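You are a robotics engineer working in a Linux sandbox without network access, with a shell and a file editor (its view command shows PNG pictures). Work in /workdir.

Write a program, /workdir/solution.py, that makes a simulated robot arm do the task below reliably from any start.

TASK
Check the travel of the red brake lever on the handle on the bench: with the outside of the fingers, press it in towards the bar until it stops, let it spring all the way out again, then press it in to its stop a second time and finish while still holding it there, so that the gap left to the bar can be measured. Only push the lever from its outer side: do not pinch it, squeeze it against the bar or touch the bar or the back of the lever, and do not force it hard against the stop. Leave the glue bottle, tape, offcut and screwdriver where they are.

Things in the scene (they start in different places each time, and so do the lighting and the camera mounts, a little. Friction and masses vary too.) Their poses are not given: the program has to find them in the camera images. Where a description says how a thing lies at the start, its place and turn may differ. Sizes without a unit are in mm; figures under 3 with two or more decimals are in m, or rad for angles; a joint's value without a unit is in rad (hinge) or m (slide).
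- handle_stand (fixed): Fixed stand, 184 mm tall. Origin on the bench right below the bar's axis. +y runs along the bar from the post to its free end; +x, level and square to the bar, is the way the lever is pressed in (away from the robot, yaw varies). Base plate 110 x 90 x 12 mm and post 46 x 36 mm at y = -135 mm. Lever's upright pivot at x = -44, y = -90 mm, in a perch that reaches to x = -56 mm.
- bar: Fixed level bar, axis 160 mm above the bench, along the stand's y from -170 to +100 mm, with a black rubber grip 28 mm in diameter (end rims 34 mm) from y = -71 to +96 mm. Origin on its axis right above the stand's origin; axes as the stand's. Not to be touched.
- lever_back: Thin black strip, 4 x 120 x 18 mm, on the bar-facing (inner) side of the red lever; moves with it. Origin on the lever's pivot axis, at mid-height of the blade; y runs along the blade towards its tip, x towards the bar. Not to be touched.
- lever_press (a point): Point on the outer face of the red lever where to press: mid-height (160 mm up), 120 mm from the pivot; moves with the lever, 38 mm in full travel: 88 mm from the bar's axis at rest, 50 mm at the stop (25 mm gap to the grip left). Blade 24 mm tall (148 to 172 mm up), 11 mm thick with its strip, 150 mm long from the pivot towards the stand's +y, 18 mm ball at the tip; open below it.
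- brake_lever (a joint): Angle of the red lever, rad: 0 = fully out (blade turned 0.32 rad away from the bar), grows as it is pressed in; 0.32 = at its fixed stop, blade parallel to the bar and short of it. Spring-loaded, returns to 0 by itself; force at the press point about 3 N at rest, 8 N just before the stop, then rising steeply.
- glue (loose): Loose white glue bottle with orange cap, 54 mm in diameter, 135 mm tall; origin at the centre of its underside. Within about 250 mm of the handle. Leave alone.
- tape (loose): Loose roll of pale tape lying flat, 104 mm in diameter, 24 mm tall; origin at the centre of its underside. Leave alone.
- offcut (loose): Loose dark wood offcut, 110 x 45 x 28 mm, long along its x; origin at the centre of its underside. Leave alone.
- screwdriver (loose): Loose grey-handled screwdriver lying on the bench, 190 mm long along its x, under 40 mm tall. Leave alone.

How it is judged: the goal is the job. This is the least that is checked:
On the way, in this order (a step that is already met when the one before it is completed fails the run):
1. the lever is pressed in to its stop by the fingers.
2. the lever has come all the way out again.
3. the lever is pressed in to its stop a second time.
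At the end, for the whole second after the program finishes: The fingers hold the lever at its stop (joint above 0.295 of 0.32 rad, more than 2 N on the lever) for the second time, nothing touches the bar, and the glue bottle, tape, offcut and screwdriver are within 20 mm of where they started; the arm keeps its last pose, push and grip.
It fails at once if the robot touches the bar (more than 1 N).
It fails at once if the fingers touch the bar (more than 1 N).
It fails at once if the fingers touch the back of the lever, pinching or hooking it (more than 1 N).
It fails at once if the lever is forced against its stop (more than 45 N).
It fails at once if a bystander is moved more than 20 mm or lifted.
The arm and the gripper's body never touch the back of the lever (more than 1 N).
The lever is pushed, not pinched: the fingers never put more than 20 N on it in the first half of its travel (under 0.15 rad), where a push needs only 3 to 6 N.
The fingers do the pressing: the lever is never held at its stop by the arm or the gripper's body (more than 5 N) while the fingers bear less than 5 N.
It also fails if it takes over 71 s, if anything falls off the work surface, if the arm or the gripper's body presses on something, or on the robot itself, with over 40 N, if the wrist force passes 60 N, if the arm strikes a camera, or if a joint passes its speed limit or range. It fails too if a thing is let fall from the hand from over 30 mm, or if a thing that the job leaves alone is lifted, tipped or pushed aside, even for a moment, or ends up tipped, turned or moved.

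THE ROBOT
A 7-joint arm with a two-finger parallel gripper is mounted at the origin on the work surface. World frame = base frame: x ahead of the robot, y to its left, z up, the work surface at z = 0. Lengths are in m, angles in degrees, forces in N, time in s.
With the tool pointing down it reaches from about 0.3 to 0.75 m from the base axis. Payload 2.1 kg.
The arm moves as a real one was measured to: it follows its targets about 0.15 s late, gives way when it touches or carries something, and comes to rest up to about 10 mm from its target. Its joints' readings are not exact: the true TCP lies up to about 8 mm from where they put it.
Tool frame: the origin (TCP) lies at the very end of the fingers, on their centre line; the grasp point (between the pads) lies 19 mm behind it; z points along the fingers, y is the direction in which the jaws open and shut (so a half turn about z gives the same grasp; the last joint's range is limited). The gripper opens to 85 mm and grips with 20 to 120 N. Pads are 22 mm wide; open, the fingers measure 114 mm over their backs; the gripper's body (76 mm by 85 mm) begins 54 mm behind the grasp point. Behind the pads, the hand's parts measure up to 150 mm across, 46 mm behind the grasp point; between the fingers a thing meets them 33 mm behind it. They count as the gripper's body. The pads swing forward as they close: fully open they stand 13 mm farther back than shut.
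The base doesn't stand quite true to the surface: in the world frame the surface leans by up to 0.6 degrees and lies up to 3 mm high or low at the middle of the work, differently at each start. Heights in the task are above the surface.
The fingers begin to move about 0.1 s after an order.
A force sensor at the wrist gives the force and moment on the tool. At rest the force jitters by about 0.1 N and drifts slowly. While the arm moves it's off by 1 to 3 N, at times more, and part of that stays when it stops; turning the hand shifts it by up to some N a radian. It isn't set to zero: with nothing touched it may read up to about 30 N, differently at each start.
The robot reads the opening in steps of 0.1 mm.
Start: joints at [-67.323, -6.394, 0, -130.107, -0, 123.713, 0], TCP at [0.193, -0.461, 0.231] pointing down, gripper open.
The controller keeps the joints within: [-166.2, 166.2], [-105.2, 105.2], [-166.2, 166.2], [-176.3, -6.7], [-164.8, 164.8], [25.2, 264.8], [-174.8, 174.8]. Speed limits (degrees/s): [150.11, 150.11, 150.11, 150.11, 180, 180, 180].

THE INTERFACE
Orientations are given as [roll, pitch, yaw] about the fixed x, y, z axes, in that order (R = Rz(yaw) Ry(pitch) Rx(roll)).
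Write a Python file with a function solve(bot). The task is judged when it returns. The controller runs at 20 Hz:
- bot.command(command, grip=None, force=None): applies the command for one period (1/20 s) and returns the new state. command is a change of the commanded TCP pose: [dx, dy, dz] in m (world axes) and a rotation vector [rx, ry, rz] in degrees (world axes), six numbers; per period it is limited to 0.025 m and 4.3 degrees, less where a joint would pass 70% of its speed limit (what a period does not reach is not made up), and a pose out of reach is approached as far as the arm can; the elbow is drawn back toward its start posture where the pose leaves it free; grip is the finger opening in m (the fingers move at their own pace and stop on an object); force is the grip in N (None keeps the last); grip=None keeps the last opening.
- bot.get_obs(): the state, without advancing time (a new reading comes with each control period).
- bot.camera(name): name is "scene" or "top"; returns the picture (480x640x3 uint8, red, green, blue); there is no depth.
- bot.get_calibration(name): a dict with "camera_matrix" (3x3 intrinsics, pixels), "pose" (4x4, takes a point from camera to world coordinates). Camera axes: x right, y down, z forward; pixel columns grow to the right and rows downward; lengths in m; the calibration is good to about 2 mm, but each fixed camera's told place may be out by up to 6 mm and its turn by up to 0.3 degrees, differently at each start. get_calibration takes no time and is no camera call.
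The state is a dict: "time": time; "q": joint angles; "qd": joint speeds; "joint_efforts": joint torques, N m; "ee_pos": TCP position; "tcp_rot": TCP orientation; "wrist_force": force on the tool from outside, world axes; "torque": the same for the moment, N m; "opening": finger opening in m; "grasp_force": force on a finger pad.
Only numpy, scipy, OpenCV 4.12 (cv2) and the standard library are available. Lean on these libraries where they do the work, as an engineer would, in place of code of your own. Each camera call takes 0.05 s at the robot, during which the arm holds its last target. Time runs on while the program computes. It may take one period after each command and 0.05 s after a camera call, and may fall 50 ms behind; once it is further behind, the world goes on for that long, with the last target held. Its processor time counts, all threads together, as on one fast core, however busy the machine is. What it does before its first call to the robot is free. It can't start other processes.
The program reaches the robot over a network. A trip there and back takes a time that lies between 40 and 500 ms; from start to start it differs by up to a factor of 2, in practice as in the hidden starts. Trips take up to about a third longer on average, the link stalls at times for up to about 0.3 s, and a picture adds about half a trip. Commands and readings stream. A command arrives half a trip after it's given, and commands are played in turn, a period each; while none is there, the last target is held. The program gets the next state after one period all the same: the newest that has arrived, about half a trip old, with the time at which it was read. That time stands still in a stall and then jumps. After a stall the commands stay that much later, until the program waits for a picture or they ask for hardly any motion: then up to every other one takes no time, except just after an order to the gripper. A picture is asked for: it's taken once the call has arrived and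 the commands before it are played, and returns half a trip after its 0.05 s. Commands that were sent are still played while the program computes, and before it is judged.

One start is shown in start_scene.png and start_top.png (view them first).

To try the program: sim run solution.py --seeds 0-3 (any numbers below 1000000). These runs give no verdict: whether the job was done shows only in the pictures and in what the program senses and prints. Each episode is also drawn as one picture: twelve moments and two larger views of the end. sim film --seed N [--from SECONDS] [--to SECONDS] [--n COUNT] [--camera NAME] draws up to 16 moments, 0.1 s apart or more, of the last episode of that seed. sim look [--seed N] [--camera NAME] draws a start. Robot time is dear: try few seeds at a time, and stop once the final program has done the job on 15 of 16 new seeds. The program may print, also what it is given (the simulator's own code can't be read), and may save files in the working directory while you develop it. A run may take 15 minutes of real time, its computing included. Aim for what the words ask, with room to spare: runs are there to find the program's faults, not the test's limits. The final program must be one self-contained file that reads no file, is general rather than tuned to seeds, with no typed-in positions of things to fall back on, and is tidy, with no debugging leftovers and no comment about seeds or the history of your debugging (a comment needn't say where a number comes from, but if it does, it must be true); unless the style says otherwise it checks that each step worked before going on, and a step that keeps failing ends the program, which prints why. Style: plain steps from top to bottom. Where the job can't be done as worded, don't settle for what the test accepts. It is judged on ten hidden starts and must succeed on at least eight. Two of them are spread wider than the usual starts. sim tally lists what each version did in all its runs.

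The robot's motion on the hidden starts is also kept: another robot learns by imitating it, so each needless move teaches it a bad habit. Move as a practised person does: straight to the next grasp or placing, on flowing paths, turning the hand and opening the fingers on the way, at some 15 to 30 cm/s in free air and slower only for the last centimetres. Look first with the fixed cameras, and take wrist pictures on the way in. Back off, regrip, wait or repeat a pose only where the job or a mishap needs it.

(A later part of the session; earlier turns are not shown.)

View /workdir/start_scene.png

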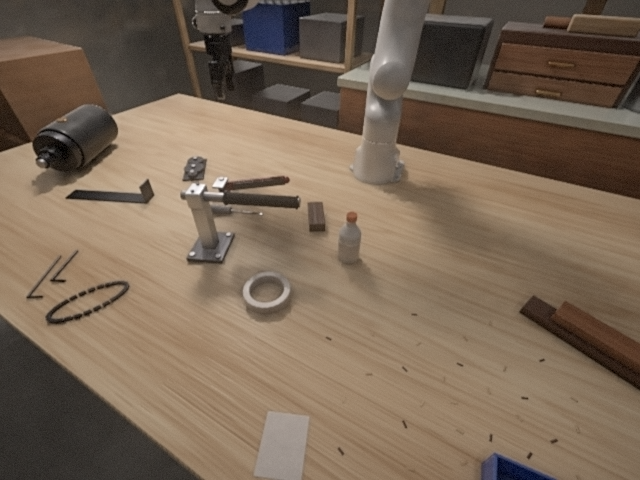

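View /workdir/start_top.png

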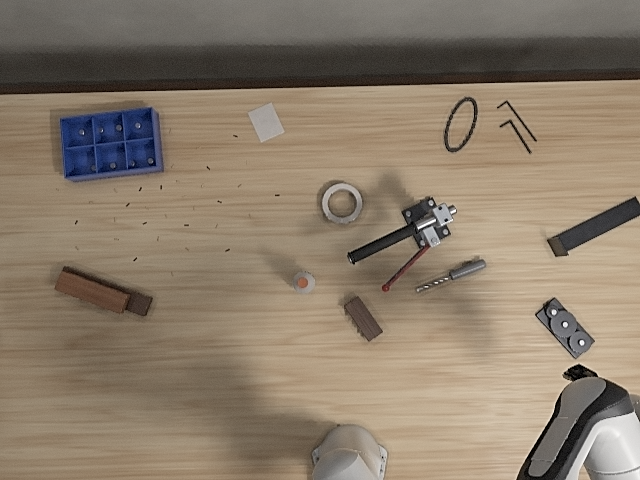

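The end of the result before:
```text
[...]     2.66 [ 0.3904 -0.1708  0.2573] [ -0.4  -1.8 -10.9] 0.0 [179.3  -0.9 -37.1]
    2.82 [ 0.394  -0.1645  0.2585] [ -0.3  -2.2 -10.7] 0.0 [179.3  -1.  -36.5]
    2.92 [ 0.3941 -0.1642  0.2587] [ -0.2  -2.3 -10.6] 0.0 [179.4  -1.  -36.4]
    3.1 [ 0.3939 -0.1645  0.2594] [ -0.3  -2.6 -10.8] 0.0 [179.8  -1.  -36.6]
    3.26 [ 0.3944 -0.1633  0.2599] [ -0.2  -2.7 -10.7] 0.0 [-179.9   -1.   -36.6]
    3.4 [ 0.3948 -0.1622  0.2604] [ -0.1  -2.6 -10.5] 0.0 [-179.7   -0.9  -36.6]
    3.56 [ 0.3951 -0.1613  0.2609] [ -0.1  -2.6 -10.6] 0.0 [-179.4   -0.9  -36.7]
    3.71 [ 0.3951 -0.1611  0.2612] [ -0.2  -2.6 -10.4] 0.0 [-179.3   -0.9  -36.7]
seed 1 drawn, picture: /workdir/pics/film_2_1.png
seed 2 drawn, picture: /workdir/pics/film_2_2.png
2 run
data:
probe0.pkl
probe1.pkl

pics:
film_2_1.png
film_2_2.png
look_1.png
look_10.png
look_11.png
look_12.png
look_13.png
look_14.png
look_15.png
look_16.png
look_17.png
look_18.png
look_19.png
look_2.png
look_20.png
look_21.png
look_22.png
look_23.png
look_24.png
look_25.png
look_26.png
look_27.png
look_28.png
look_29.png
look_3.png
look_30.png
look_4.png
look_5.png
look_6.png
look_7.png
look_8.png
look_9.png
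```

```bash
cd /workdir; python3 -c "
import pickle,cv2,numpy as np
r=[]
for i in (0,1):
  d=pickle.load(open(f'data/probe{i}.pkl','rb'))
  r.append(np.hstack([cv2.resize(d['scene2'][20:260,120:400,::-1],None,fx=3,fy=3,interpolation=cv2.INTER_CUBIC),cv2.resize(d['top2'][140:380,240:520,::-1],None,fx=3,fy=3,interpolation=cv2.INTER_CUBIC)]))
cv2.imwrite('v.png',np.vstack(r))"
```

View /workdir/v.png

View /workdir/pics/film_2_1.png

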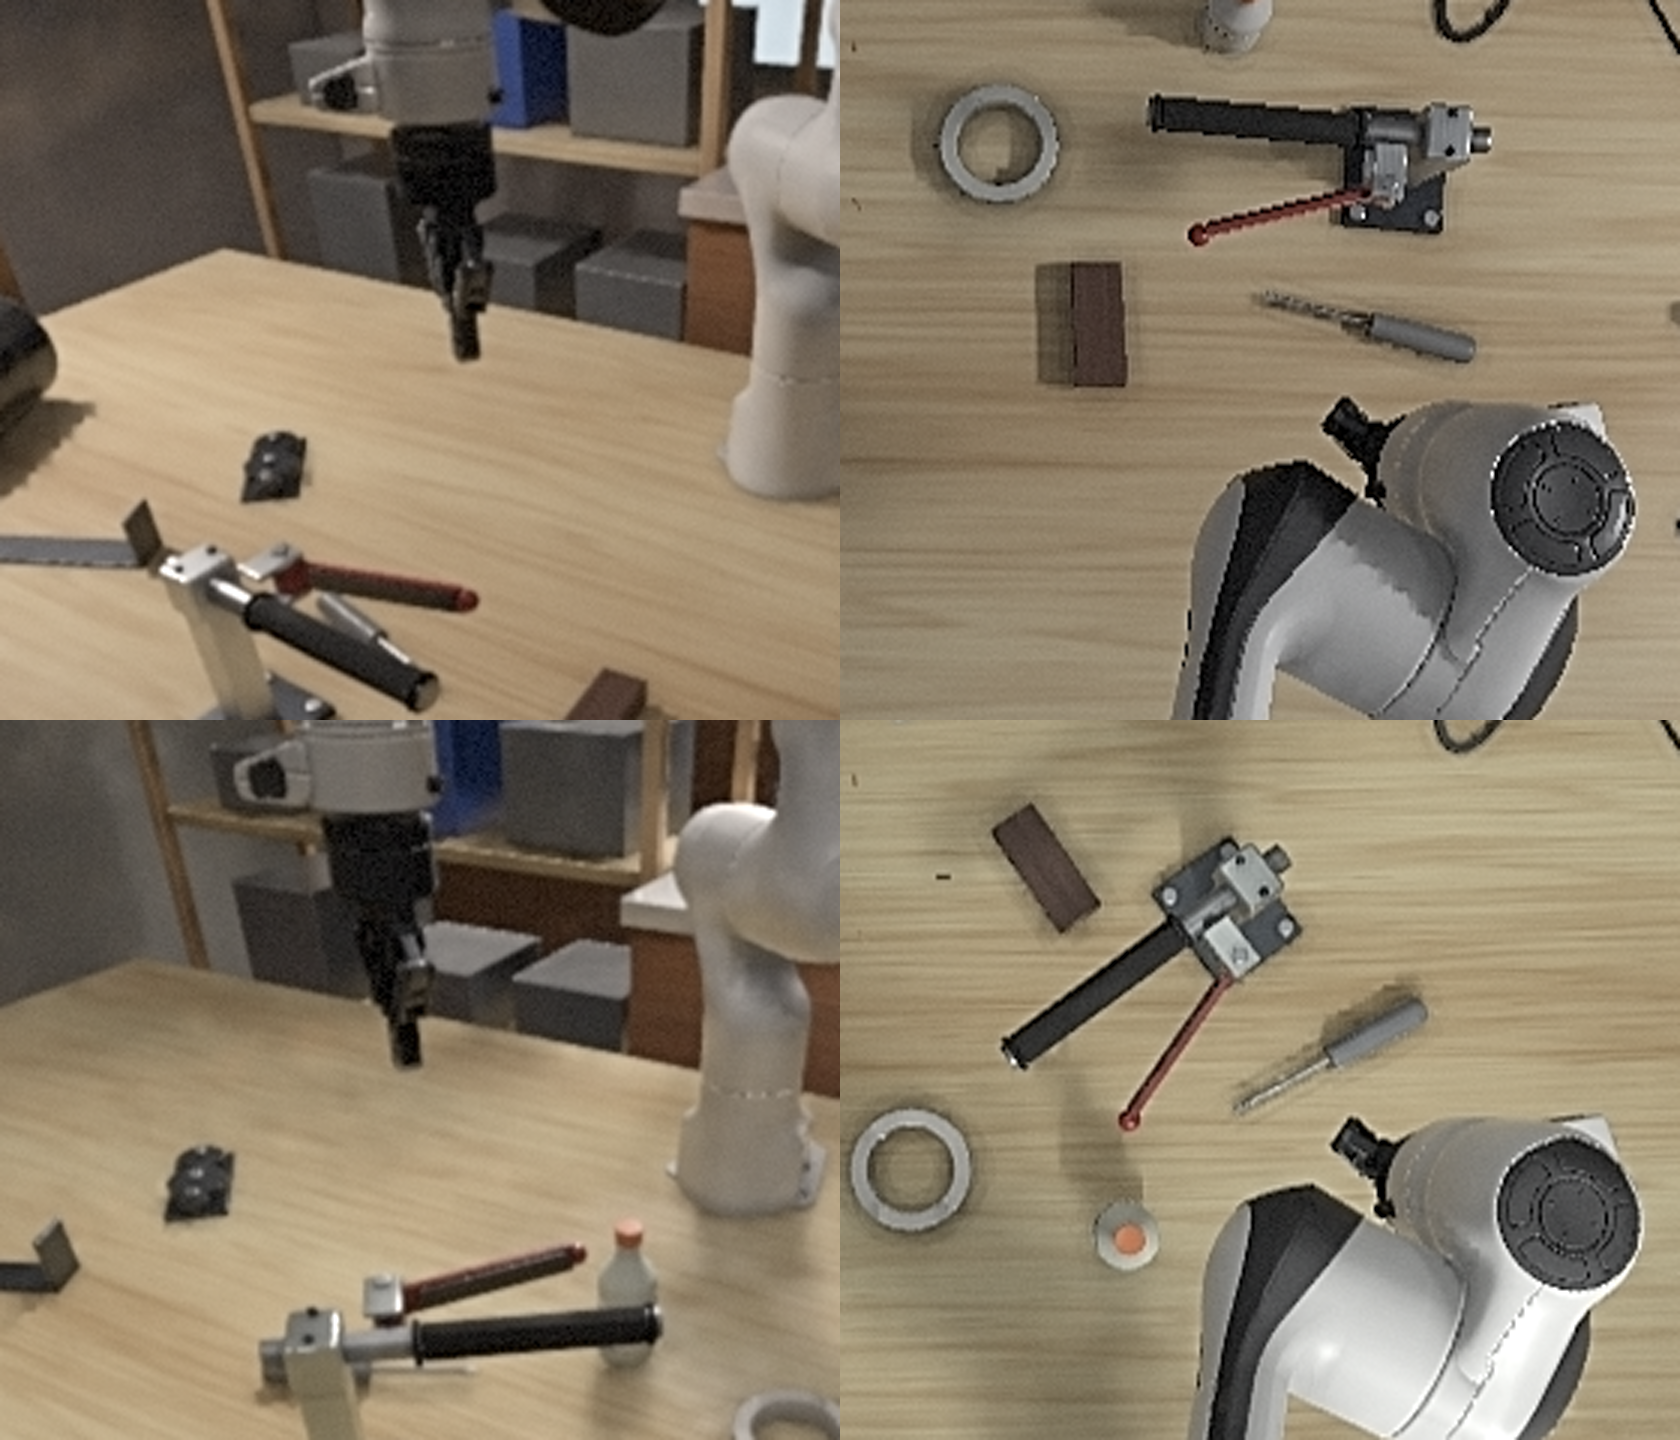

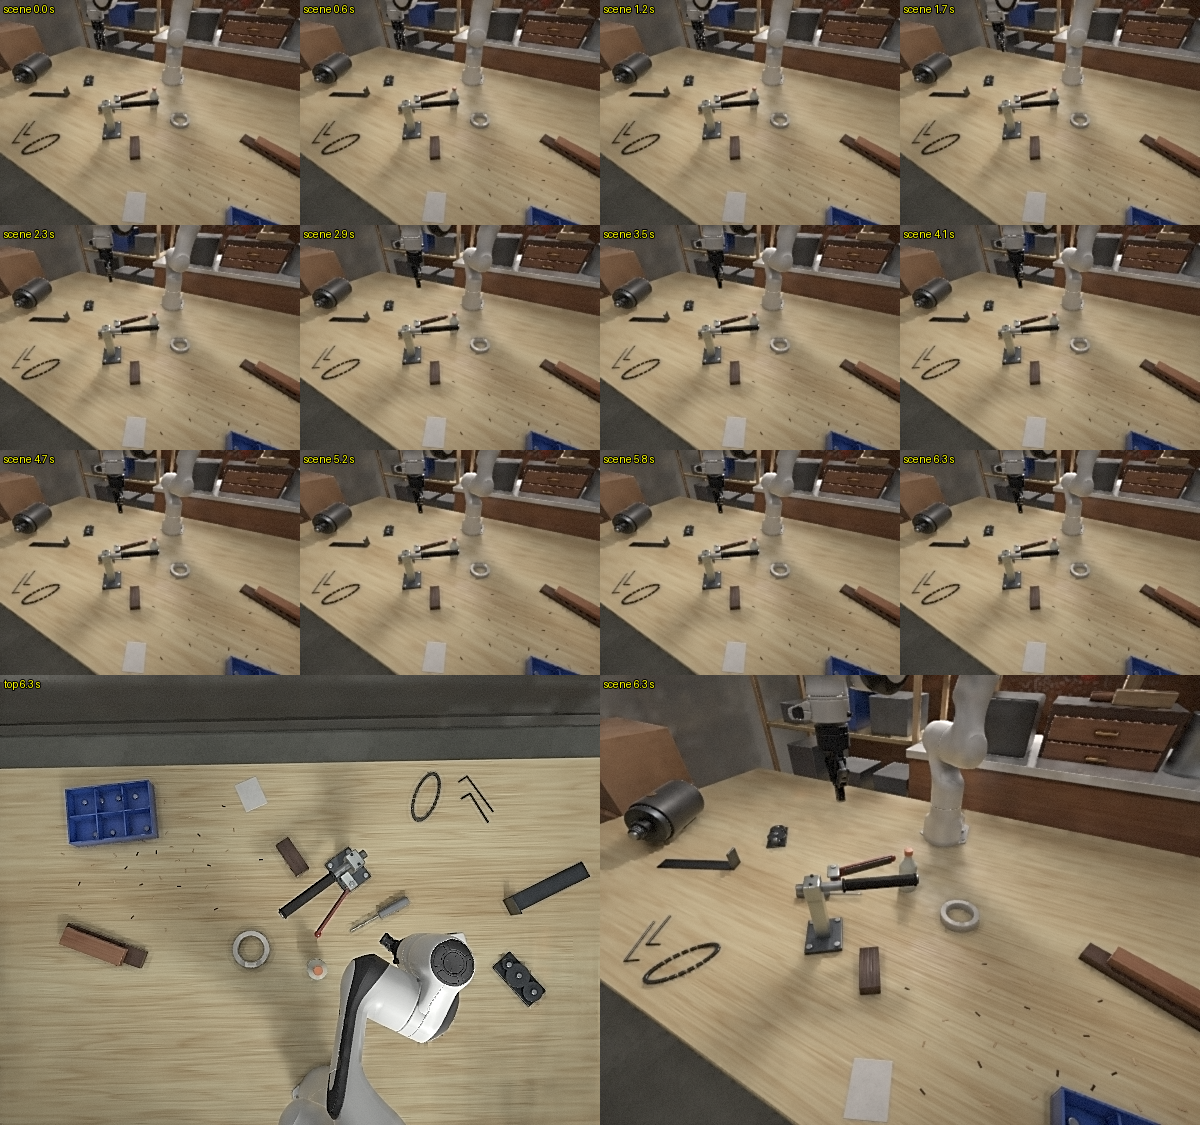

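```bash
cd /workdir; cat > perc.py <<'E'
import cv2, numpy as np
from scipy.ndimage import map_coordinates
from scipy.optimize import minimize

BAR_HEIGHT = 0.160
PIVOT = np.array([-0.044, -0.090])
LEVER_LENGTH = 0.150
TRAVEL = 0.32

def turn(points, angle):
    """Turn 2-D points about the vertical; angle may be an array that broadcasts."""
    x, y = np.moveaxis(np.asarray(points, float), -1, 0)
    c, s = np.cos(angle), np.sin(angle)
    return np.stack([c * x - s * y, s * x + c * y], -1)

def on_lever(points, angle):
    return PIVOT + turn(points, TRAVEL - angle)

def grid(xs, ys):
    return np.array([(x, y) for x in xs for y in ys])

class View:
    def __init__(self, img, cal):
        self.K, self.pose = np.array(cal['camera_matrix']), np.array(cal['pose'])
        r, g, b = cv2.split(np.log(cv2.GaussianBlur(img.astype(np.float32), (0, 0), 0.8) + 12))
        self.red = r + b - 2 * g
        self.dark = -(r + g + b) / 3
    def homography(self, z):
        to_cam = np.linalg.inv(self.pose)[:3]
        return self.K @ np.column_stack([to_cam[:, 0], to_cam[:, 1], to_cam[:, 2] * z + to_cam[:, 3]])
    def pix(self, xy, z):
        return cv2.perspectiveTransform(xy.reshape(-1, 1, 2), self.homography(z)).reshape(xy.shape)
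    def mean(self, image, xy, z):
        px = self.pix(xy, z)
        return map_coordinates(image, [px[..., 1], px[..., 0]], order=1, mode='nearest').mean(-1)

ALONG = np.linspace(0.03, 0.15, 13)
BLADE = np.vstack([grid([-0.002], ALONG), grid([-0.002], [0.15, 0.154, 0.154])])
BY_BLADE = np.vstack([grid([-0.016, 0.012], ALONG[1:-1]), grid([-0.006, -0.002, 0.002], [0.164, 0.168])])
GRIP = np.vstack([grid([-0.009, 0.009], np.linspace(-0.05, 0.08, 8)), grid([-0.009, 0, 0.009], [0.091])])
BY_GRIP = np.vstack([grid([-0.02, 0.02], np.linspace(-0.04, 0.08, 8)), grid([-0.009, 0, 0.009], [0.106])])

def match(view, pose):
    pose = np.asarray(pose)
    def w(p): return pose[..., None, :2] + turn(p, pose[..., None, 2])
    red = view.mean(view.red, w(on_lever(BLADE, 0)), .168) - view.mean(view.red, w(on_lever(BY_BLADE, 0)), .168)
    dark = view.mean(view.dark, w(GRIP), .16) - view.mean(view.dark, w(BY_GRIP), .16)
    return red, dark

def find(view):
    rows, cols = np.unravel_index(np.argsort(view.red, axis=None)[-400:], view.red.shape)
    px = np.column_stack([cols, rows]).astype(float)[:, None]
    tips = cv2.perspectiveTransform(px, np.linalg.inv(view.homography(.168)))
    yaws = np.radians(np.arange(-88, 90, 4))
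    org = tips - turn(on_lever([0, .15], 0), yaws)
    poses = np.dstack([org, np.broadcast_to(yaws, org.shape[:2])]).reshape(-1, 3)
    def cost(p):
        r, d = match(view, p); return -(r + .5 * d)
    g = poses[np.argmin(cost(poses))]
    best = minimize(cost, g, method='Nelder-Mead', options=dict(initial_simplex=g + np.vstack([np.zeros(3), np.diag([.004, .004, .03])]), xatol=2e-4, fatol=1e-3)).x
    return best, match(view, best)
E
cat > tp.py <<'E'
from perc import *
import pickle,time
cal=pickle.load(open('data/probe0.pkl','rb'))['top_cal']
out=[];out2=[]
for s in range(1,13):
    img=cv2.imread(f'pics/look_{5+2*s}.png')[...,::-1].copy()
    t=time.time(); v=View(img,cal); p,m=find(v); print(s,p.round(4),np.degrees(p[2]).round(1),np.round(m,2),round(time.time()-t,2))
    c=v.pix(p[None,:2].copy(),.16)[0].astype(int)
    big=cv2.resize(img[c[1]-50:c[1]+60,c[0]-60:c[0]+60,::-1],None,fx=4,fy=4,interpolation=cv2.INTER_CUBIC)
    for pts,z,col in((on_lever(BLADE,0),.168,(0,255,0)),(on_lever(BY_BLADE,0),.168,(255,0,0)),(GRIP,.16,(0,255,0)),(BY_GRIP,.16,(255,0,0)),(PIVOT[None],.18,(0,0,255))):
        for q in v.pix(p[:2]+turn(pts,p[2]),z): cv2.circle(big,tuple(((q-c+[60,50]+.5)*4).astype(int)),2,col,-1)
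    out.append(big)
    sv=View(cv2.imread(f'pics/look_{6+2*s}.png')[...,::-1].copy(),cal)
    out2.append(cv2.resize(np.clip((sv.red[130:300,170:400]+.3)*250,0,255).astype(np.uint8),None,fx=2,fy=2))
cv2.imwrite('v.png',np.vstack([np.hstack(out[i:i+4]) for i in (0,4,8)]))
cv2.imwrite('v2.png',np.vstack([np.hstack(out2[i:i+4]) for i in (0,4,8)]))
E
python3 tp.py
```

View /workdir/v.png

View /workdir/v2.png

```text
1 [0.5485 0.0276 0.651 ] 37.3 [0.38 1.29] 0.1
2 [ 0.6621 -0.0984 -0.0643] -3.7 [0.49 1.11] 0.08
3 [ 0.548  -0.0121  0.3164] 18.1 [0.44 1.08] 0.09
4 [ 0.6333 -0.0282 -0.3427] -19.6 [0.47 1.42] 0.09
5 [0.5427 0.1254 0.2639] 15.1 [0.42 1.39] 0.09
6 [ 0.8985  0.591  -0.1978] -11.3 [0.31 0.12] 0.09
7 [ 0.4998 -0.0418 -0.4011] -23.0 [0.46 1.36] 0.09
8 [ 0.5385 -0.0034 -0.224 ] -12.8 [0.48 1.31] 0.09
9 [ 0.6835 -0.0407  0.6388] 36.6 [0.45 1.3 ] 0.09
10 [ 0.6028 -0.0685 -0.4041] -23.2 [0.33 1.13] 0.09
11 [ 0.5351 -0.0143 -0.5301] -30.4 [0.47 1.29] 0.09
12 [ 0.6822  0.007  -0.0984] -5.6 [0.49 1.38] 0.09
```

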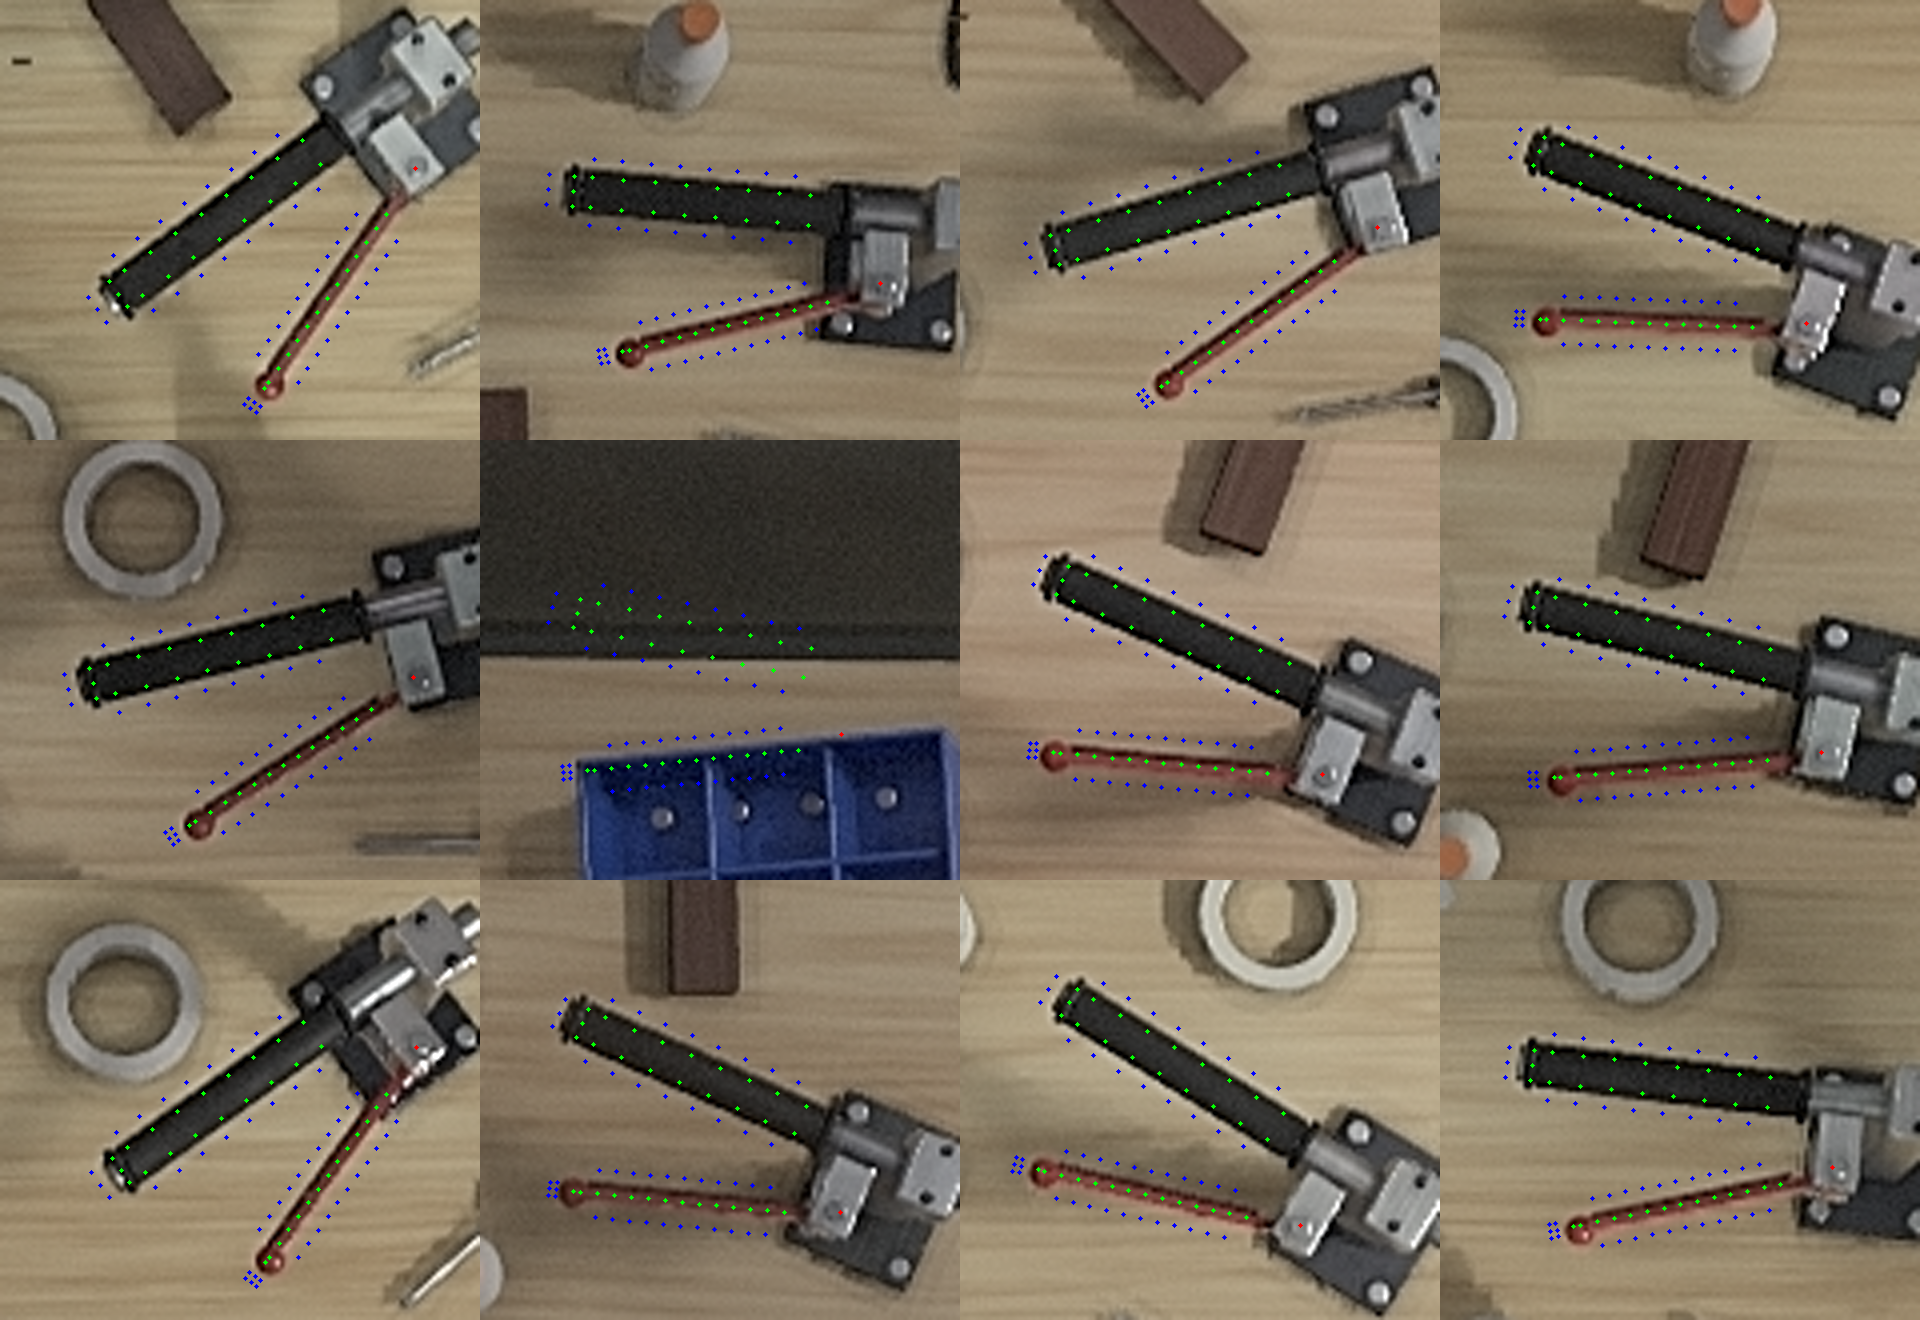

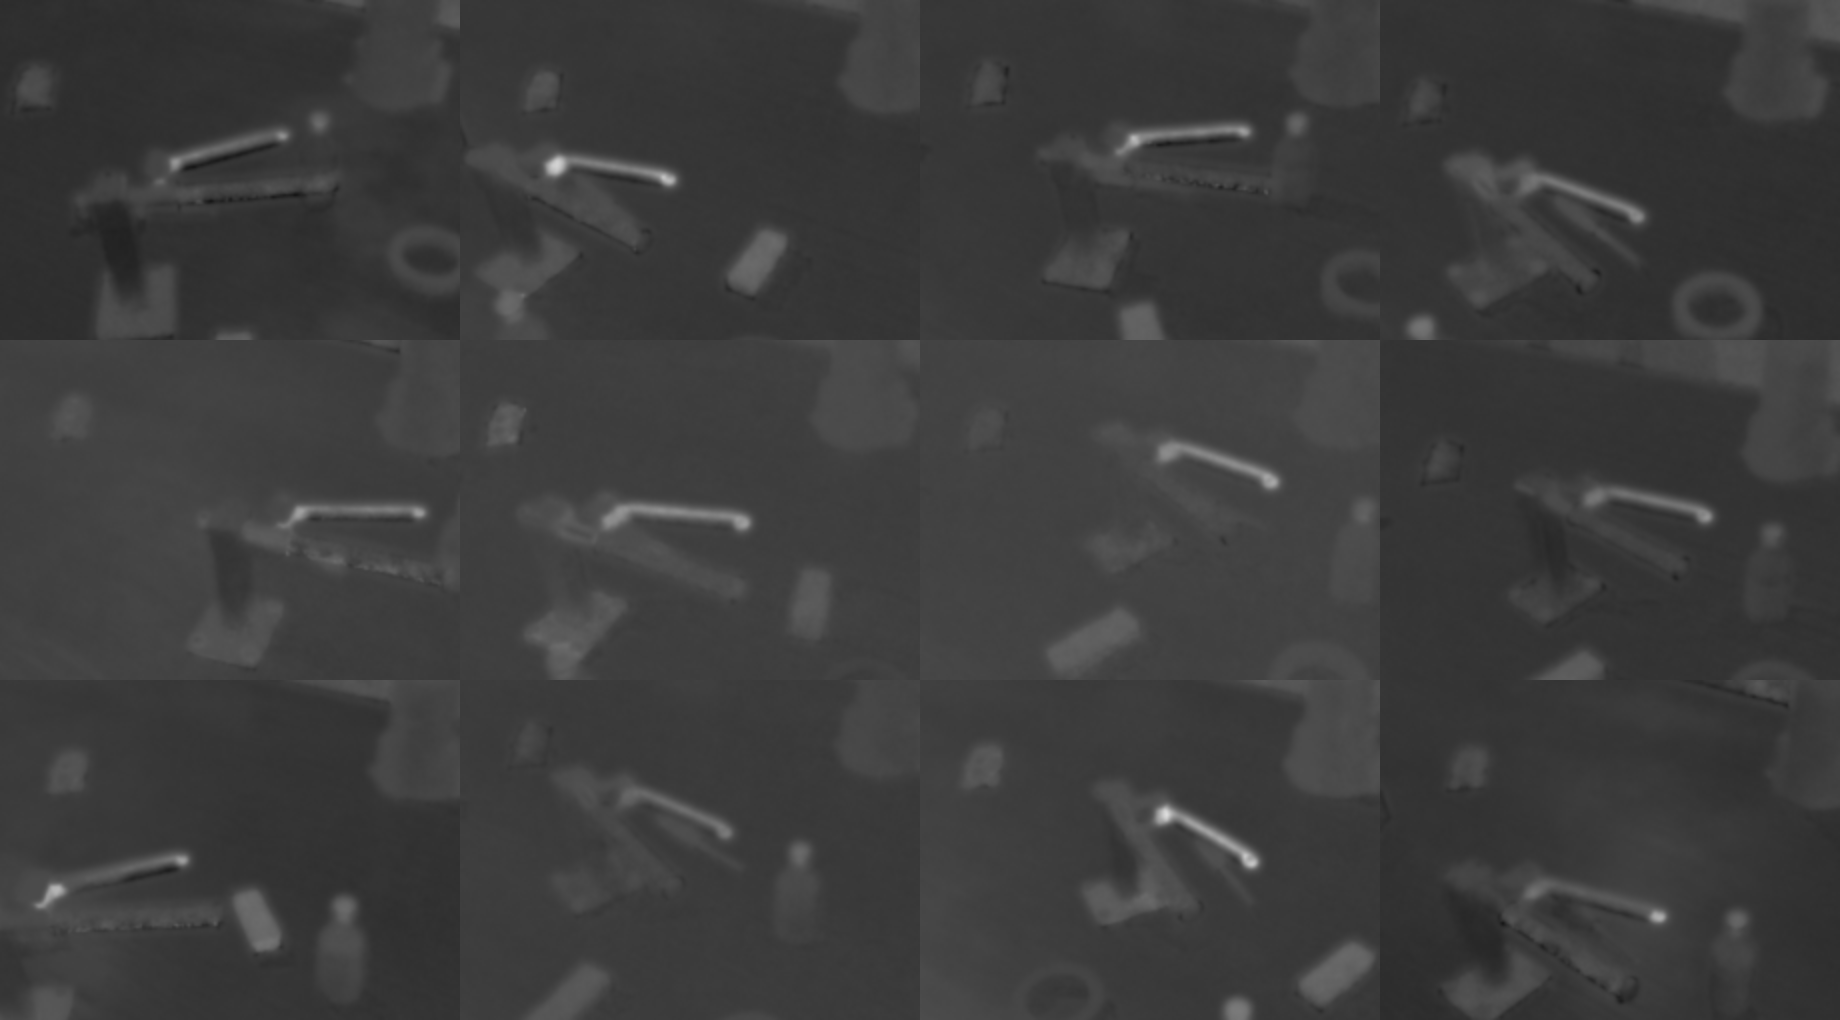

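```bash
cd /workdir; sed -i 's/self.red = r + b - 2 \* g/self.red = r - g + np.minimum(b - g, 0)/' perc.py; python3 tp.py
cat perc.py > probe2.py; cat >> probe2.py <<'E'

import pickle, os
def solve(bot):
    d={}
    for c in ('top','scene'):
        d[c]=bot.camera(c); d[c+'_cal']=bot.get_calibration(c)
    st,m=find(View(d['top'],d['top_cal'])); print(st,m)
    o=bot.get_obs(); log=[]
    cur=np.r_[o['ee_pos'],o['tcp_rot'][2]]
    def go(p):
        nonlocal cur
        dl=p-cur; cur=p.copy()
        o=bot.command([*dl[:3],0,0,dl[3]],grip=0.0,force=60); log.append((cur,o)); return o
    u=np.r_[turn([1,0],st[2]+.16),0,0]
    stop=np.r_[st[:2]+turn([-.050-.0145,.03],st[2]),.150,np.degrees(st[2])-90]
    p3=stop-u*.07; p0=cur.copy(); p2=p3-u*.05+[0,0,.07,0]; p1=p0+(p2-p0)*.4
    s=np.linspace(0,1,60); s=s*s*(3-2*s)
    for t in s: go((1-t)**3*p0+3*t*(1-t)**2*p1+3*t*t*(1-t)*p2+t**3*p3)
    for k in range(20): o=go(cur)
    f0=o['wrist_force']; n0=len(log)
    while (cur-stop)@u<.04:
        o=go(cur+u*.05*(.04 if (cur-stop)@u<-.015 else .012))
        if -(o['wrist_force']-f0)@u[:3]>14: break
    for k in range(50): o=go(cur)
    for c in ('top','scene'): d[c+'2']=bot.camera(c)
    for k in range(25): o=go(cur-u*.003)
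    for k in range(15): o=go(cur)
    d['scene3']=bot.camera('scene')
    for c,o in log[n0-30::2]: print('%.2f cmd %.1f pos %.1f F %.1f z %.1f side %.1f'%(o['time'],1e3*(c-stop)@u,1e3*(o['ee_pos']-stop[:3])@u[:3],-(o['wrist_force']-f0)@u[:3],1e3*o['ee_pos'][2],1e3*np.cross(u[:3],o['ee_pos']-stop[:3])[2]),np.round(o['tcp_rot'],1),round(o['opening'],4),round(o['grasp_force'],1))
    d['log']=log; d['st']=st
    pickle.dump(d,open('data/contact%d.pkl'%len(os.listdir('data')),'wb'))
E
sim run probe2.py --seeds 3
```

```text
1 [0.5485 0.0276 0.651 ] 37.3 [0.38 1.29] 0.1
2 [ 0.6621 -0.0986 -0.0649] -3.7 [0.48 1.11] 0.08
3 [ 0.548  -0.0121  0.3164] 18.1 [0.44 1.08] 0.08
4 [ 0.6333 -0.0282 -0.3427] -19.6 [0.47 1.42] 0.07
5 [0.5427 0.1254 0.2639] 15.1 [0.42 1.39] 0.08
6 [0.6054 0.0087 0.0418] 2.4 [0.31 0.91] 0.07
7 [ 0.4998 -0.0418 -0.4011] -23.0 [0.46 1.36] 0.07
8 [ 0.5385 -0.0034 -0.224 ] -12.8 [0.48 1.31] 0.08
9 [ 0.6835 -0.0407  0.6388] 36.6 [0.45 1.3 ] 0.08
10 [ 0.6045 -0.0641 -0.401 ] -23.0 [0.34 1.12] 0.08
11 [ 0.5351 -0.0143 -0.5301] -30.4 [0.47 1.29] 0.08
12 [ 0.6822  0.007  -0.0984] -5.6 [0.49 1.38] 0.08
seed 3: ran (17.25 s, 0.12 s of it while the program computed)
  peaks (forces smoothed over 0.04 s; joint_speed as a share of its limit): {'wrist_N': 19.39, 'joint_speed': 0.2}
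  printed:
    [0.52654747 0.01024346 0.32051927] (np.float32(0.44729674), np.float32(1.0573874))
    3.33 cmd -81.1 pos -128.6 F -0.4 z 191.2 side -20.1 [178.7  -0.4 -69.7] 0.0 0.0
    3.41 cmd -76.5 pos -119.5 F -0.2 z 185.3 side -14.0 [178.8  -0.5 -69.9] 0.0 0.0
    3.52 cmd -73.2 pos -108.6 F -0.1 z 177.9 side -7.5 [179.1  -0.4 -70.2] 0.0 0.0
    3.62 cmd -71.1 pos -99.2 F -0.3 z 171.9 side -2.9 [ 1.793e+02 -1.000e-01 -7.050e+01] 0.0 0.0
    3.69 cmd -70.1 pos -93.0 F -0.7 z 167.8 side -0.2 [179.5   0.2 -70.7] 0.0 0.0
    3.80 cmd -70.0 pos -86.1 F -0.8 z 162.2 side 2.3 [179.6   0.5 -71. ] 0.0 0.0
    3.89 cmd -70.0 pos -81.9 F -0.3 z 157.8 side 3.4 [179.6   0.6 -71. ] 0.0 0.0
    3.98 cmd -70.0 pos -78.8 F -0.3 z 154.3 side 3.9 [179.5   0.6 -71.1] 0.0 0.0
    4.12 cmd -70.0 pos -76.3 F -0.3 z 151.0 side 3.7 [179.4   0.6 -71.1] 0.0 0.0
    4.22 cmd -70.0 pos -75.7 F -0.4 z 150.3 side 3.3 [179.4   0.7 -71.2] 0.0 0.0
    4.30 cmd -70.0 pos -75.6 F -0.2 z 150.4 side 3.1 [179.4   0.7 -71.2] 0.0 0.0
    4.41 cmd -70.0 pos -75.6 F -0.1 z 150.8 side 3.0 [179.4   0.7 -71.2] 0.0 0.0
    4.53 cmd -70.0 pos -75.4 F -0.0 z 151.4 side 3.1 [179.4   0.7 -71.2] 0.0 0.0
    4.62 cmd -70.0 pos -75.4 F 0.0 z 151.6 side 3.2 [179.4   0.7 -71.2] 0.0 0.0
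    4.72 cmd -70.0 pos -75.4 F -0.0 z 151.5 side 3.2 [179.4   0.7 -71.2] 0.0 0.0
    4.82 cmd -68.0 pos -75.5 F -0.0 z 151.5 side 3.2 [179.4   0.7 -71.2] 0.0 0.0
    4.92 cmd -64.0 pos -75.5 F -0.1 z 151.4 side 3.3 [179.4   0.7 -71.2] 0.0 0.0
    5.03 cmd -60.0 pos -75.4 F -0.1 z 151.4 side 3.3 [179.4   0.7 -71.2] 0.0 0.0
    5.10 cmd -56.0 pos -75.4 F -0.0 z 151.4 side 3.3 [179.4   0.7 -71.2] 0.0 0.0
    5.22 cmd -52.0 pos -74.8 F 0.5 z 151.5 side 3.3 [179.4   0.7 -71.2] 0.0 0.0
    5.29 cmd -48.0 pos -73.1 F 0.1 z 151.7 side 3.5 [179.5   0.6 -71.2] 0.0 0.0
    5.40 cmd -44.0 pos -68.9 F -0.1 z 152.3 side 3.9 [179.6   0.5 -71.1] 0.0 0.0
    5.50 cmd -40.0 pos -64.7 F 0.1 z 152.5 side 4.2 [179.6   0.5 -71.1] 0.0 0.0
    5.60 cmd -36.0 pos -60.6 F -0.1 z 152.4 side 4.2 [179.6   0.5 -71.1] 0.0 0.0
    5.69 cmd -32.0 pos -57.0 F 0.0 z 152.1 side 4.1 [179.6   0.6 -71.1] 0.0 0.0
    5.81 cmd -28.0 pos -52.3 F -0.0 z 152.0 side 4.0 [179.6   0.6 -71.1] 0.0 0.0
    5.85 cmd -24.0 pos -50.6 F 0.1 z 151.9 side 4.0 [179.6   0.6 -71.1] 0.0 0.0
    6.01 cmd -20.0 pos -44.2 F 0.3 z 152.0 side 4.1 [179.6   0.7 -71.1] 0.0 0.0
    6.09 cmd -16.0 pos -40.9 F 0.0 z 152.0 side 4.1 [179.6   0.7 -71.1] 0.0 0.0
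    6.22 cmd -13.4 pos -36.5 F 3.1 z 151.8 side 4.2 [179.5   0.7 -71.1] -0.0 1.5
    6.32 cmd -12.2 pos -33.9 F 3.6 z 151.6 side 4.3 [179.5   0.6 -71.1] -0.0 1.7
    6.42 cmd -11.0 pos -30.8 F 3.5 z 151.7 side 4.8 [179.5   0.6 -71. ] -0.0 1.8
    6.46 cmd -9.8 pos -29.4 F 3.9 z 151.7 side 5.0 [179.5   0.6 -71. ] -0.0 1.9
    6.62 cmd -8.6 pos -23.8 F 4.0 z 151.7 side 5.6 [179.5   0.6 -71. ] -0.0 2.2
    6.70 cmd -7.4 pos -21.8 F 4.4 z 151.7 side 5.7 [179.6   0.6 -71. ] -0.0 2.3
    6.81 cmd -6.2 pos -20.3 F 4.6 z 151.7 side 5.9 [179.6   0.7 -71. ] -0.0 2.4
    6.90 cmd -5.0 pos -19.5 F 4.9 z 151.7 side 5.9 [179.6   0.7 -71. ] -0.0 2.5
    7.00 cmd -3.8 pos -18.6 F 4.9 z 151.8 side 6.0 [179.6   0.7 -71. ] -0.0 2.5
    7.12 cmd -2.6 pos -17.3 F 5.0 z 151.8 side 6.1 [179.6   0.7 -71. ] -0.0 2.6
    7.22 cmd -1.4 pos -16.2 F 5.1 z 151.8 side 6.1 [179.6   0.7 -71. ] -0.0 2.6
    7.30 cmd -0.2 pos -15.2 F 5.2 z 151.8 side 6.1 [179.6   0.7 -71. ] -0.0 2.7
    7.40 cmd 1.0 pos -14.0 F 5.4 z 151.9 side 6.1 [179.7   0.7 -71. ] -0.0 2.8
    7.52 cmd 2.2 pos -12.7 F 5.2 z 151.9 side 6.2 [179.7   0.7 -71. ] -0.0 2.8
    7.59 cmd 3.4 pos -11.8 F 5.5 z 151.9 side 6.2 [179.7   0.7 -71. ] -0.0 2.9
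    7.67 cmd 4.6 pos -10.9 F 5.7 z 151.9 side 6.2 [179.7   0.7 -71. ] -0.0 2.9
    7.78 cmd 5.8 pos -9.8 F 5.9 z 151.9 side 6.2 [179.7   0.7 -71. ] -0.0 3.0
    7.89 cmd 7.0 pos -8.5 F 5.9 z 152.0 side 6.2 [179.7   0.7 -71. ] -0.0 3.1
    7.99 cmd 8.2 pos -7.3 F 6.0 z 152.0 side 6.2 [179.7   0.7 -71. ] -0.0 3.1
    8.11 cmd 9.4 pos -5.9 F 6.0 z 152.0 side 6.2 [179.8   0.7 -71. ] -0.0 3.2
    8.19 cmd 10.6 pos -5.0 F 6.3 z 152.0 side 6.1 [179.8   0.7 -71. ] -0.0 3.3
    8.31 cmd 11.8 pos -3.6 F 6.4 z 152.1 side 6.1 [179.8   0.7 -71. ] -0.0 3.4
    8.40 cmd 13.0 pos -2.6 F 6.6 z 152.0 side 6.0 [179.8   0.7 -71. ] -0.0 3.4
    8.51 cmd 14.2 pos -1.4 F 6.5 z 152.0 side 6.0 [179.8   0.7 -71. ] -0.0 3.5
    8.58 cmd 15.4 pos -0.6 F 6.6 z 152.1 side 5.9 [179.8   0.7 -71. ] -0.0 3.6
    8.66 cmd 16.6 pos 0.2 F 6.7 z 152.0 side 5.9 [179.9   0.7 -71. ] -0.0 3.7
    8.75 cmd 17.8 pos 1.2 F 7.0 z 152.1 side 5.8 [179.9   0.7 -71. ] -0.0 3.8
    8.90 cmd 19.0 pos 2.8 F 7.3 z 152.1 side 5.7 [179.9   0.7 -71.1] -0.0 3.9
    8.96 cmd 20.2 pos 3.4 F 7.1 z 152.1 side 5.6 [179.9   0.6 -71.1] -0.0 4.0
    9.08 cmd 21.4 pos 4.6 F 7.3 z 152.1 side 5.5 [179.9   0.6 -71.1] -0.0 4.1
    9.22 cmd 22.6 pos 5.2 F 8.9 z 152.1 side 5.4 [179.8   0.7 -71.2] -0.0 4.7
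    9.32 cmd 23.8 pos 5.3 F 9.8 z 152.2 side 5.4 [179.6   0.7 -71.2] -0.0 5.1
    9.43 cmd 25.0 pos 5.3 F 10.5 z 152.2 side 5.4 [179.5   0.7 -71.2] -0.0 5.5
    9.53 cmd 26.2 pos 5.3 F 11.2 z 152.2 side 5.4 [179.3   0.7 -71.2] -0.0 5.9
    9.62 cmd 27.4 pos 5.4 F 11.8 z 152.3 side 5.4 [179.2   0.7 -71.2] -0.0 6.2
    9.69 cmd 28.6 pos 5.3 F 12.4 z 152.3 side 5.4 [179.1   0.7 -71.2] -0.0 6.5
    9.81 cmd 29.8 pos 5.4 F 13.2 z 152.3 side 5.4 [179.    0.7 -71.2] -0.0 6.9
    9.92 cmd 31.0 pos 5.5 F 14.0 z 152.4 side 5.4 [178.8   0.7 -71.3] -0.0 7.3
    10.02 cmd 31.6 pos 5.5 F 14.7 z 152.4 side 5.4 [178.7   0.7 -71.3] -0.0 7.7
    10.11 cmd 31.6 pos 5.5 F 15.4 z 152.5 side 5.4 [178.5   0.7 -71.3] -0.0 8.1
    10.18 cmd 31.6 pos 5.5 F 16.0 z 152.5 side 5.4 [178.4   0.7 -71.3] -0.0 8.3
    10.31 cmd 31.6 pos 5.6 F 17.1 z 152.5 side 5.4 [178.3   0.7 -71.3] -0.0 8.8
    10.43 cmd 31.6 pos 5.5 F 17.4 z 152.6 side 5.4 [178.1   0.7 -71.3] -0.0 9.0
    10.51 cmd 31.6 pos 5.5 F 17.3 z 152.6 side 5.4 [178.1   0.7 -71.3] -0.0 9.0
    10.60 cmd 31.6 pos 5.5 F 17.2 z 152.6 side 5.4 [178.    0.8 -71.3] -0.0 9.0
    10.68 cmd 31.6 pos 5.5 F 17.3 z 152.6 side 5.4 [178.    0.8 -71.3] -0.0 9.0
    10.82 cmd 31.6 pos 5.6 F 17.2 z 152.6 side 5.4 [178.    0.8 -71.3] -0.0 9.0
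    10.90 cmd 31.6 pos 5.5 F 17.3 z 152.6 side 5.4 [178.    0.8 -71.3] -0.0 9.0
    10.99 cmd 31.6 pos 5.5 F 17.2 z 152.6 side 5.4 [178.    0.8 -71.3] -0.0 9.0
    11.08 cmd 31.6 pos 5.5 F 17.2 z 152.6 side 5.4 [178.    0.8 -71.3] -0.0 9.0
    11.18 cmd 31.6 pos 5.5 F 17.2 z 152.6 side 5.4 [178.    0.8 -71.3] -0.0 9.0
    11.32 cmd 31.6 pos 5.5 F 17.4 z 152.6 side 5.4 [178.    0.8 -71.3] -0.0 9.0
    11.40 cmd 31.6 pos 5.6 F 17.2 z 152.6 side 5.4 [178.    0.8 -71.3] -0.0 9.0
    11.51 cmd 31.6 pos 5.5 F 17.3 z 152.6 side 5.4 [178.    0.8 -71.3] -0.0 9.0
    11.58 cmd 31.6 pos 5.5 F 17.3 z 152.5 side 5.4 [178.    0.8 -71.3] -0.0 9.0
    11.68 cmd 31.6 pos 5.6 F 17.3 z 152.6 side 5.4 [178.    0.8 -71.3] -0.0 9.0
    11.75 cmd 31.6 pos 5.6 F 17.4 z 152.6 side 5.4 [178.    0.8 -71.3] -0.0 9.0
    11.93 cmd 31.6 pos 5.5 F 17.3 z 152.6 side 5.4 [178.    0.8 -71.3] -0.0 9.0
    12.01 cmd 31.6 pos 5.5 F 17.3 z 152.6 side 5.4 [178.    0.8 -71.3] -0.0 9.0
    12.12 cmd 31.6 pos 5.6 F 17.3 z 152.6 side 5.5 [178.    0.8 -71.3] -0.0 9.0
    12.22 cmd 31.6 pos 5.5 F 17.3 z 152.6 side 5.4 [178.    0.8 -71.3] -0.0 9.0
    12.32 cmd 31.6 pos 5.5 F 17.3 z 152.6 side 5.4 [178.    0.8 -71.3] -0.0 9.0
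    12.43 cmd 31.6 pos 5.5 F 17.3 z 152.6 side 5.4 [178.    0.8 -71.3] -0.0 9.0
    13.43 cmd 28.6 pos 5.6 F 17.2 z 152.6 side 5.4 [178.1   0.8 -71.3] -0.0 9.0
    13.49 cmd 22.6 pos 5.5 F 17.3 z 152.6 side 5.5 [178.    0.8 -71.3] -0.0 9.0
    13.58 cmd 16.6 pos 5.6 F 17.3 z 152.6 side 5.5 [178.    0.8 -71.3] -0.0 9.0
    13.69 cmd 10.6 pos 5.5 F 17.1 z 152.6 side 5.4 [178.    0.8 -71.3] -0.0 8.9
    13.82 cmd 4.6 pos 5.2 F 14.6 z 152.5 side 5.4 [178.    0.9 -71.4] -0.0 7.9
    13.92 cmd -1.4 pos 5.0 F 13.1 z 152.4 side 5.3 [178.    0.9 -71.4] -0.0 7.3
    14.01 cmd -7.4 pos 4.6 F 9.4 z 152.2 side 5.4 [178.    0.9 -71.4] -0.0 5.4
    14.11 cmd -13.4 pos 2.7 F 7.0 z 151.2 side 5.1 [177.8   0.9 -71.5] -0.0 4.1
    14.19 cmd -19.4 pos -0.5 F 6.4 z 150.0 side 4.9 [177.6   1.  -71.7] -0.0 3.8
    14.29 cmd -25.4 pos -5.1 F 5.4 z 149.0 side 4.9 [177.4   1.1 -72. ] -0.0 3.5
    14.40 cmd -31.4 pos -10.9 F 5.4 z 148.6 side 5.0 [177.3   1.1 -72.3] -0.0 3.1
    14.52 cmd -37.4 pos -17.6 F 4.8 z 148.5 side 5.0 [177.2   1.2 -72.5] -0.0 2.7
    14.62 cmd -43.4 pos -23.4 F 4.2 z 148.4 side 4.7 [177.3   1.2 -72.5] -0.0 2.3
    14.69 cmd -43.4 pos -26.7 F 4.0 z 148.3 side 4.4 [177.4   1.2 -72.6] -0.0 2.1
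    14.78 cmd -43.4 pos -30.8 F 3.3 z 148.3 side 3.9 [177.5   1.2 -72.6] -0.0 1.9
    14.88 cmd -43.4 pos -35.9 F 2.9 z 148.1 side 3.1 [177.7   1.1 -72.6] -0.0 1.5
    14.93 cmd -43.4 pos -38.3 F 1.5 z 148.1 side 2.7 [177.8   1.1 -72.6] -0.0 0.5
    14.93 cmd -43.4 pos -38.3 F 1.5 z 148.1 side 2.7 [177.8   1.1 -72.6] -0.0 0.5
    15.22 cmd -43.4 pos -43.6 F -0.1 z 146.6 side 3.7 [178.3   1.  -72.6] 0.0 0.0
    15.32 cmd -43.4 pos -43.3 F -0.2 z 146.8 side 3.6 [178.4   1.  -72.5] 0.0 0.0
seed 3 drawn, picture: /workdir/pics/film_3_3.png
1 run
```

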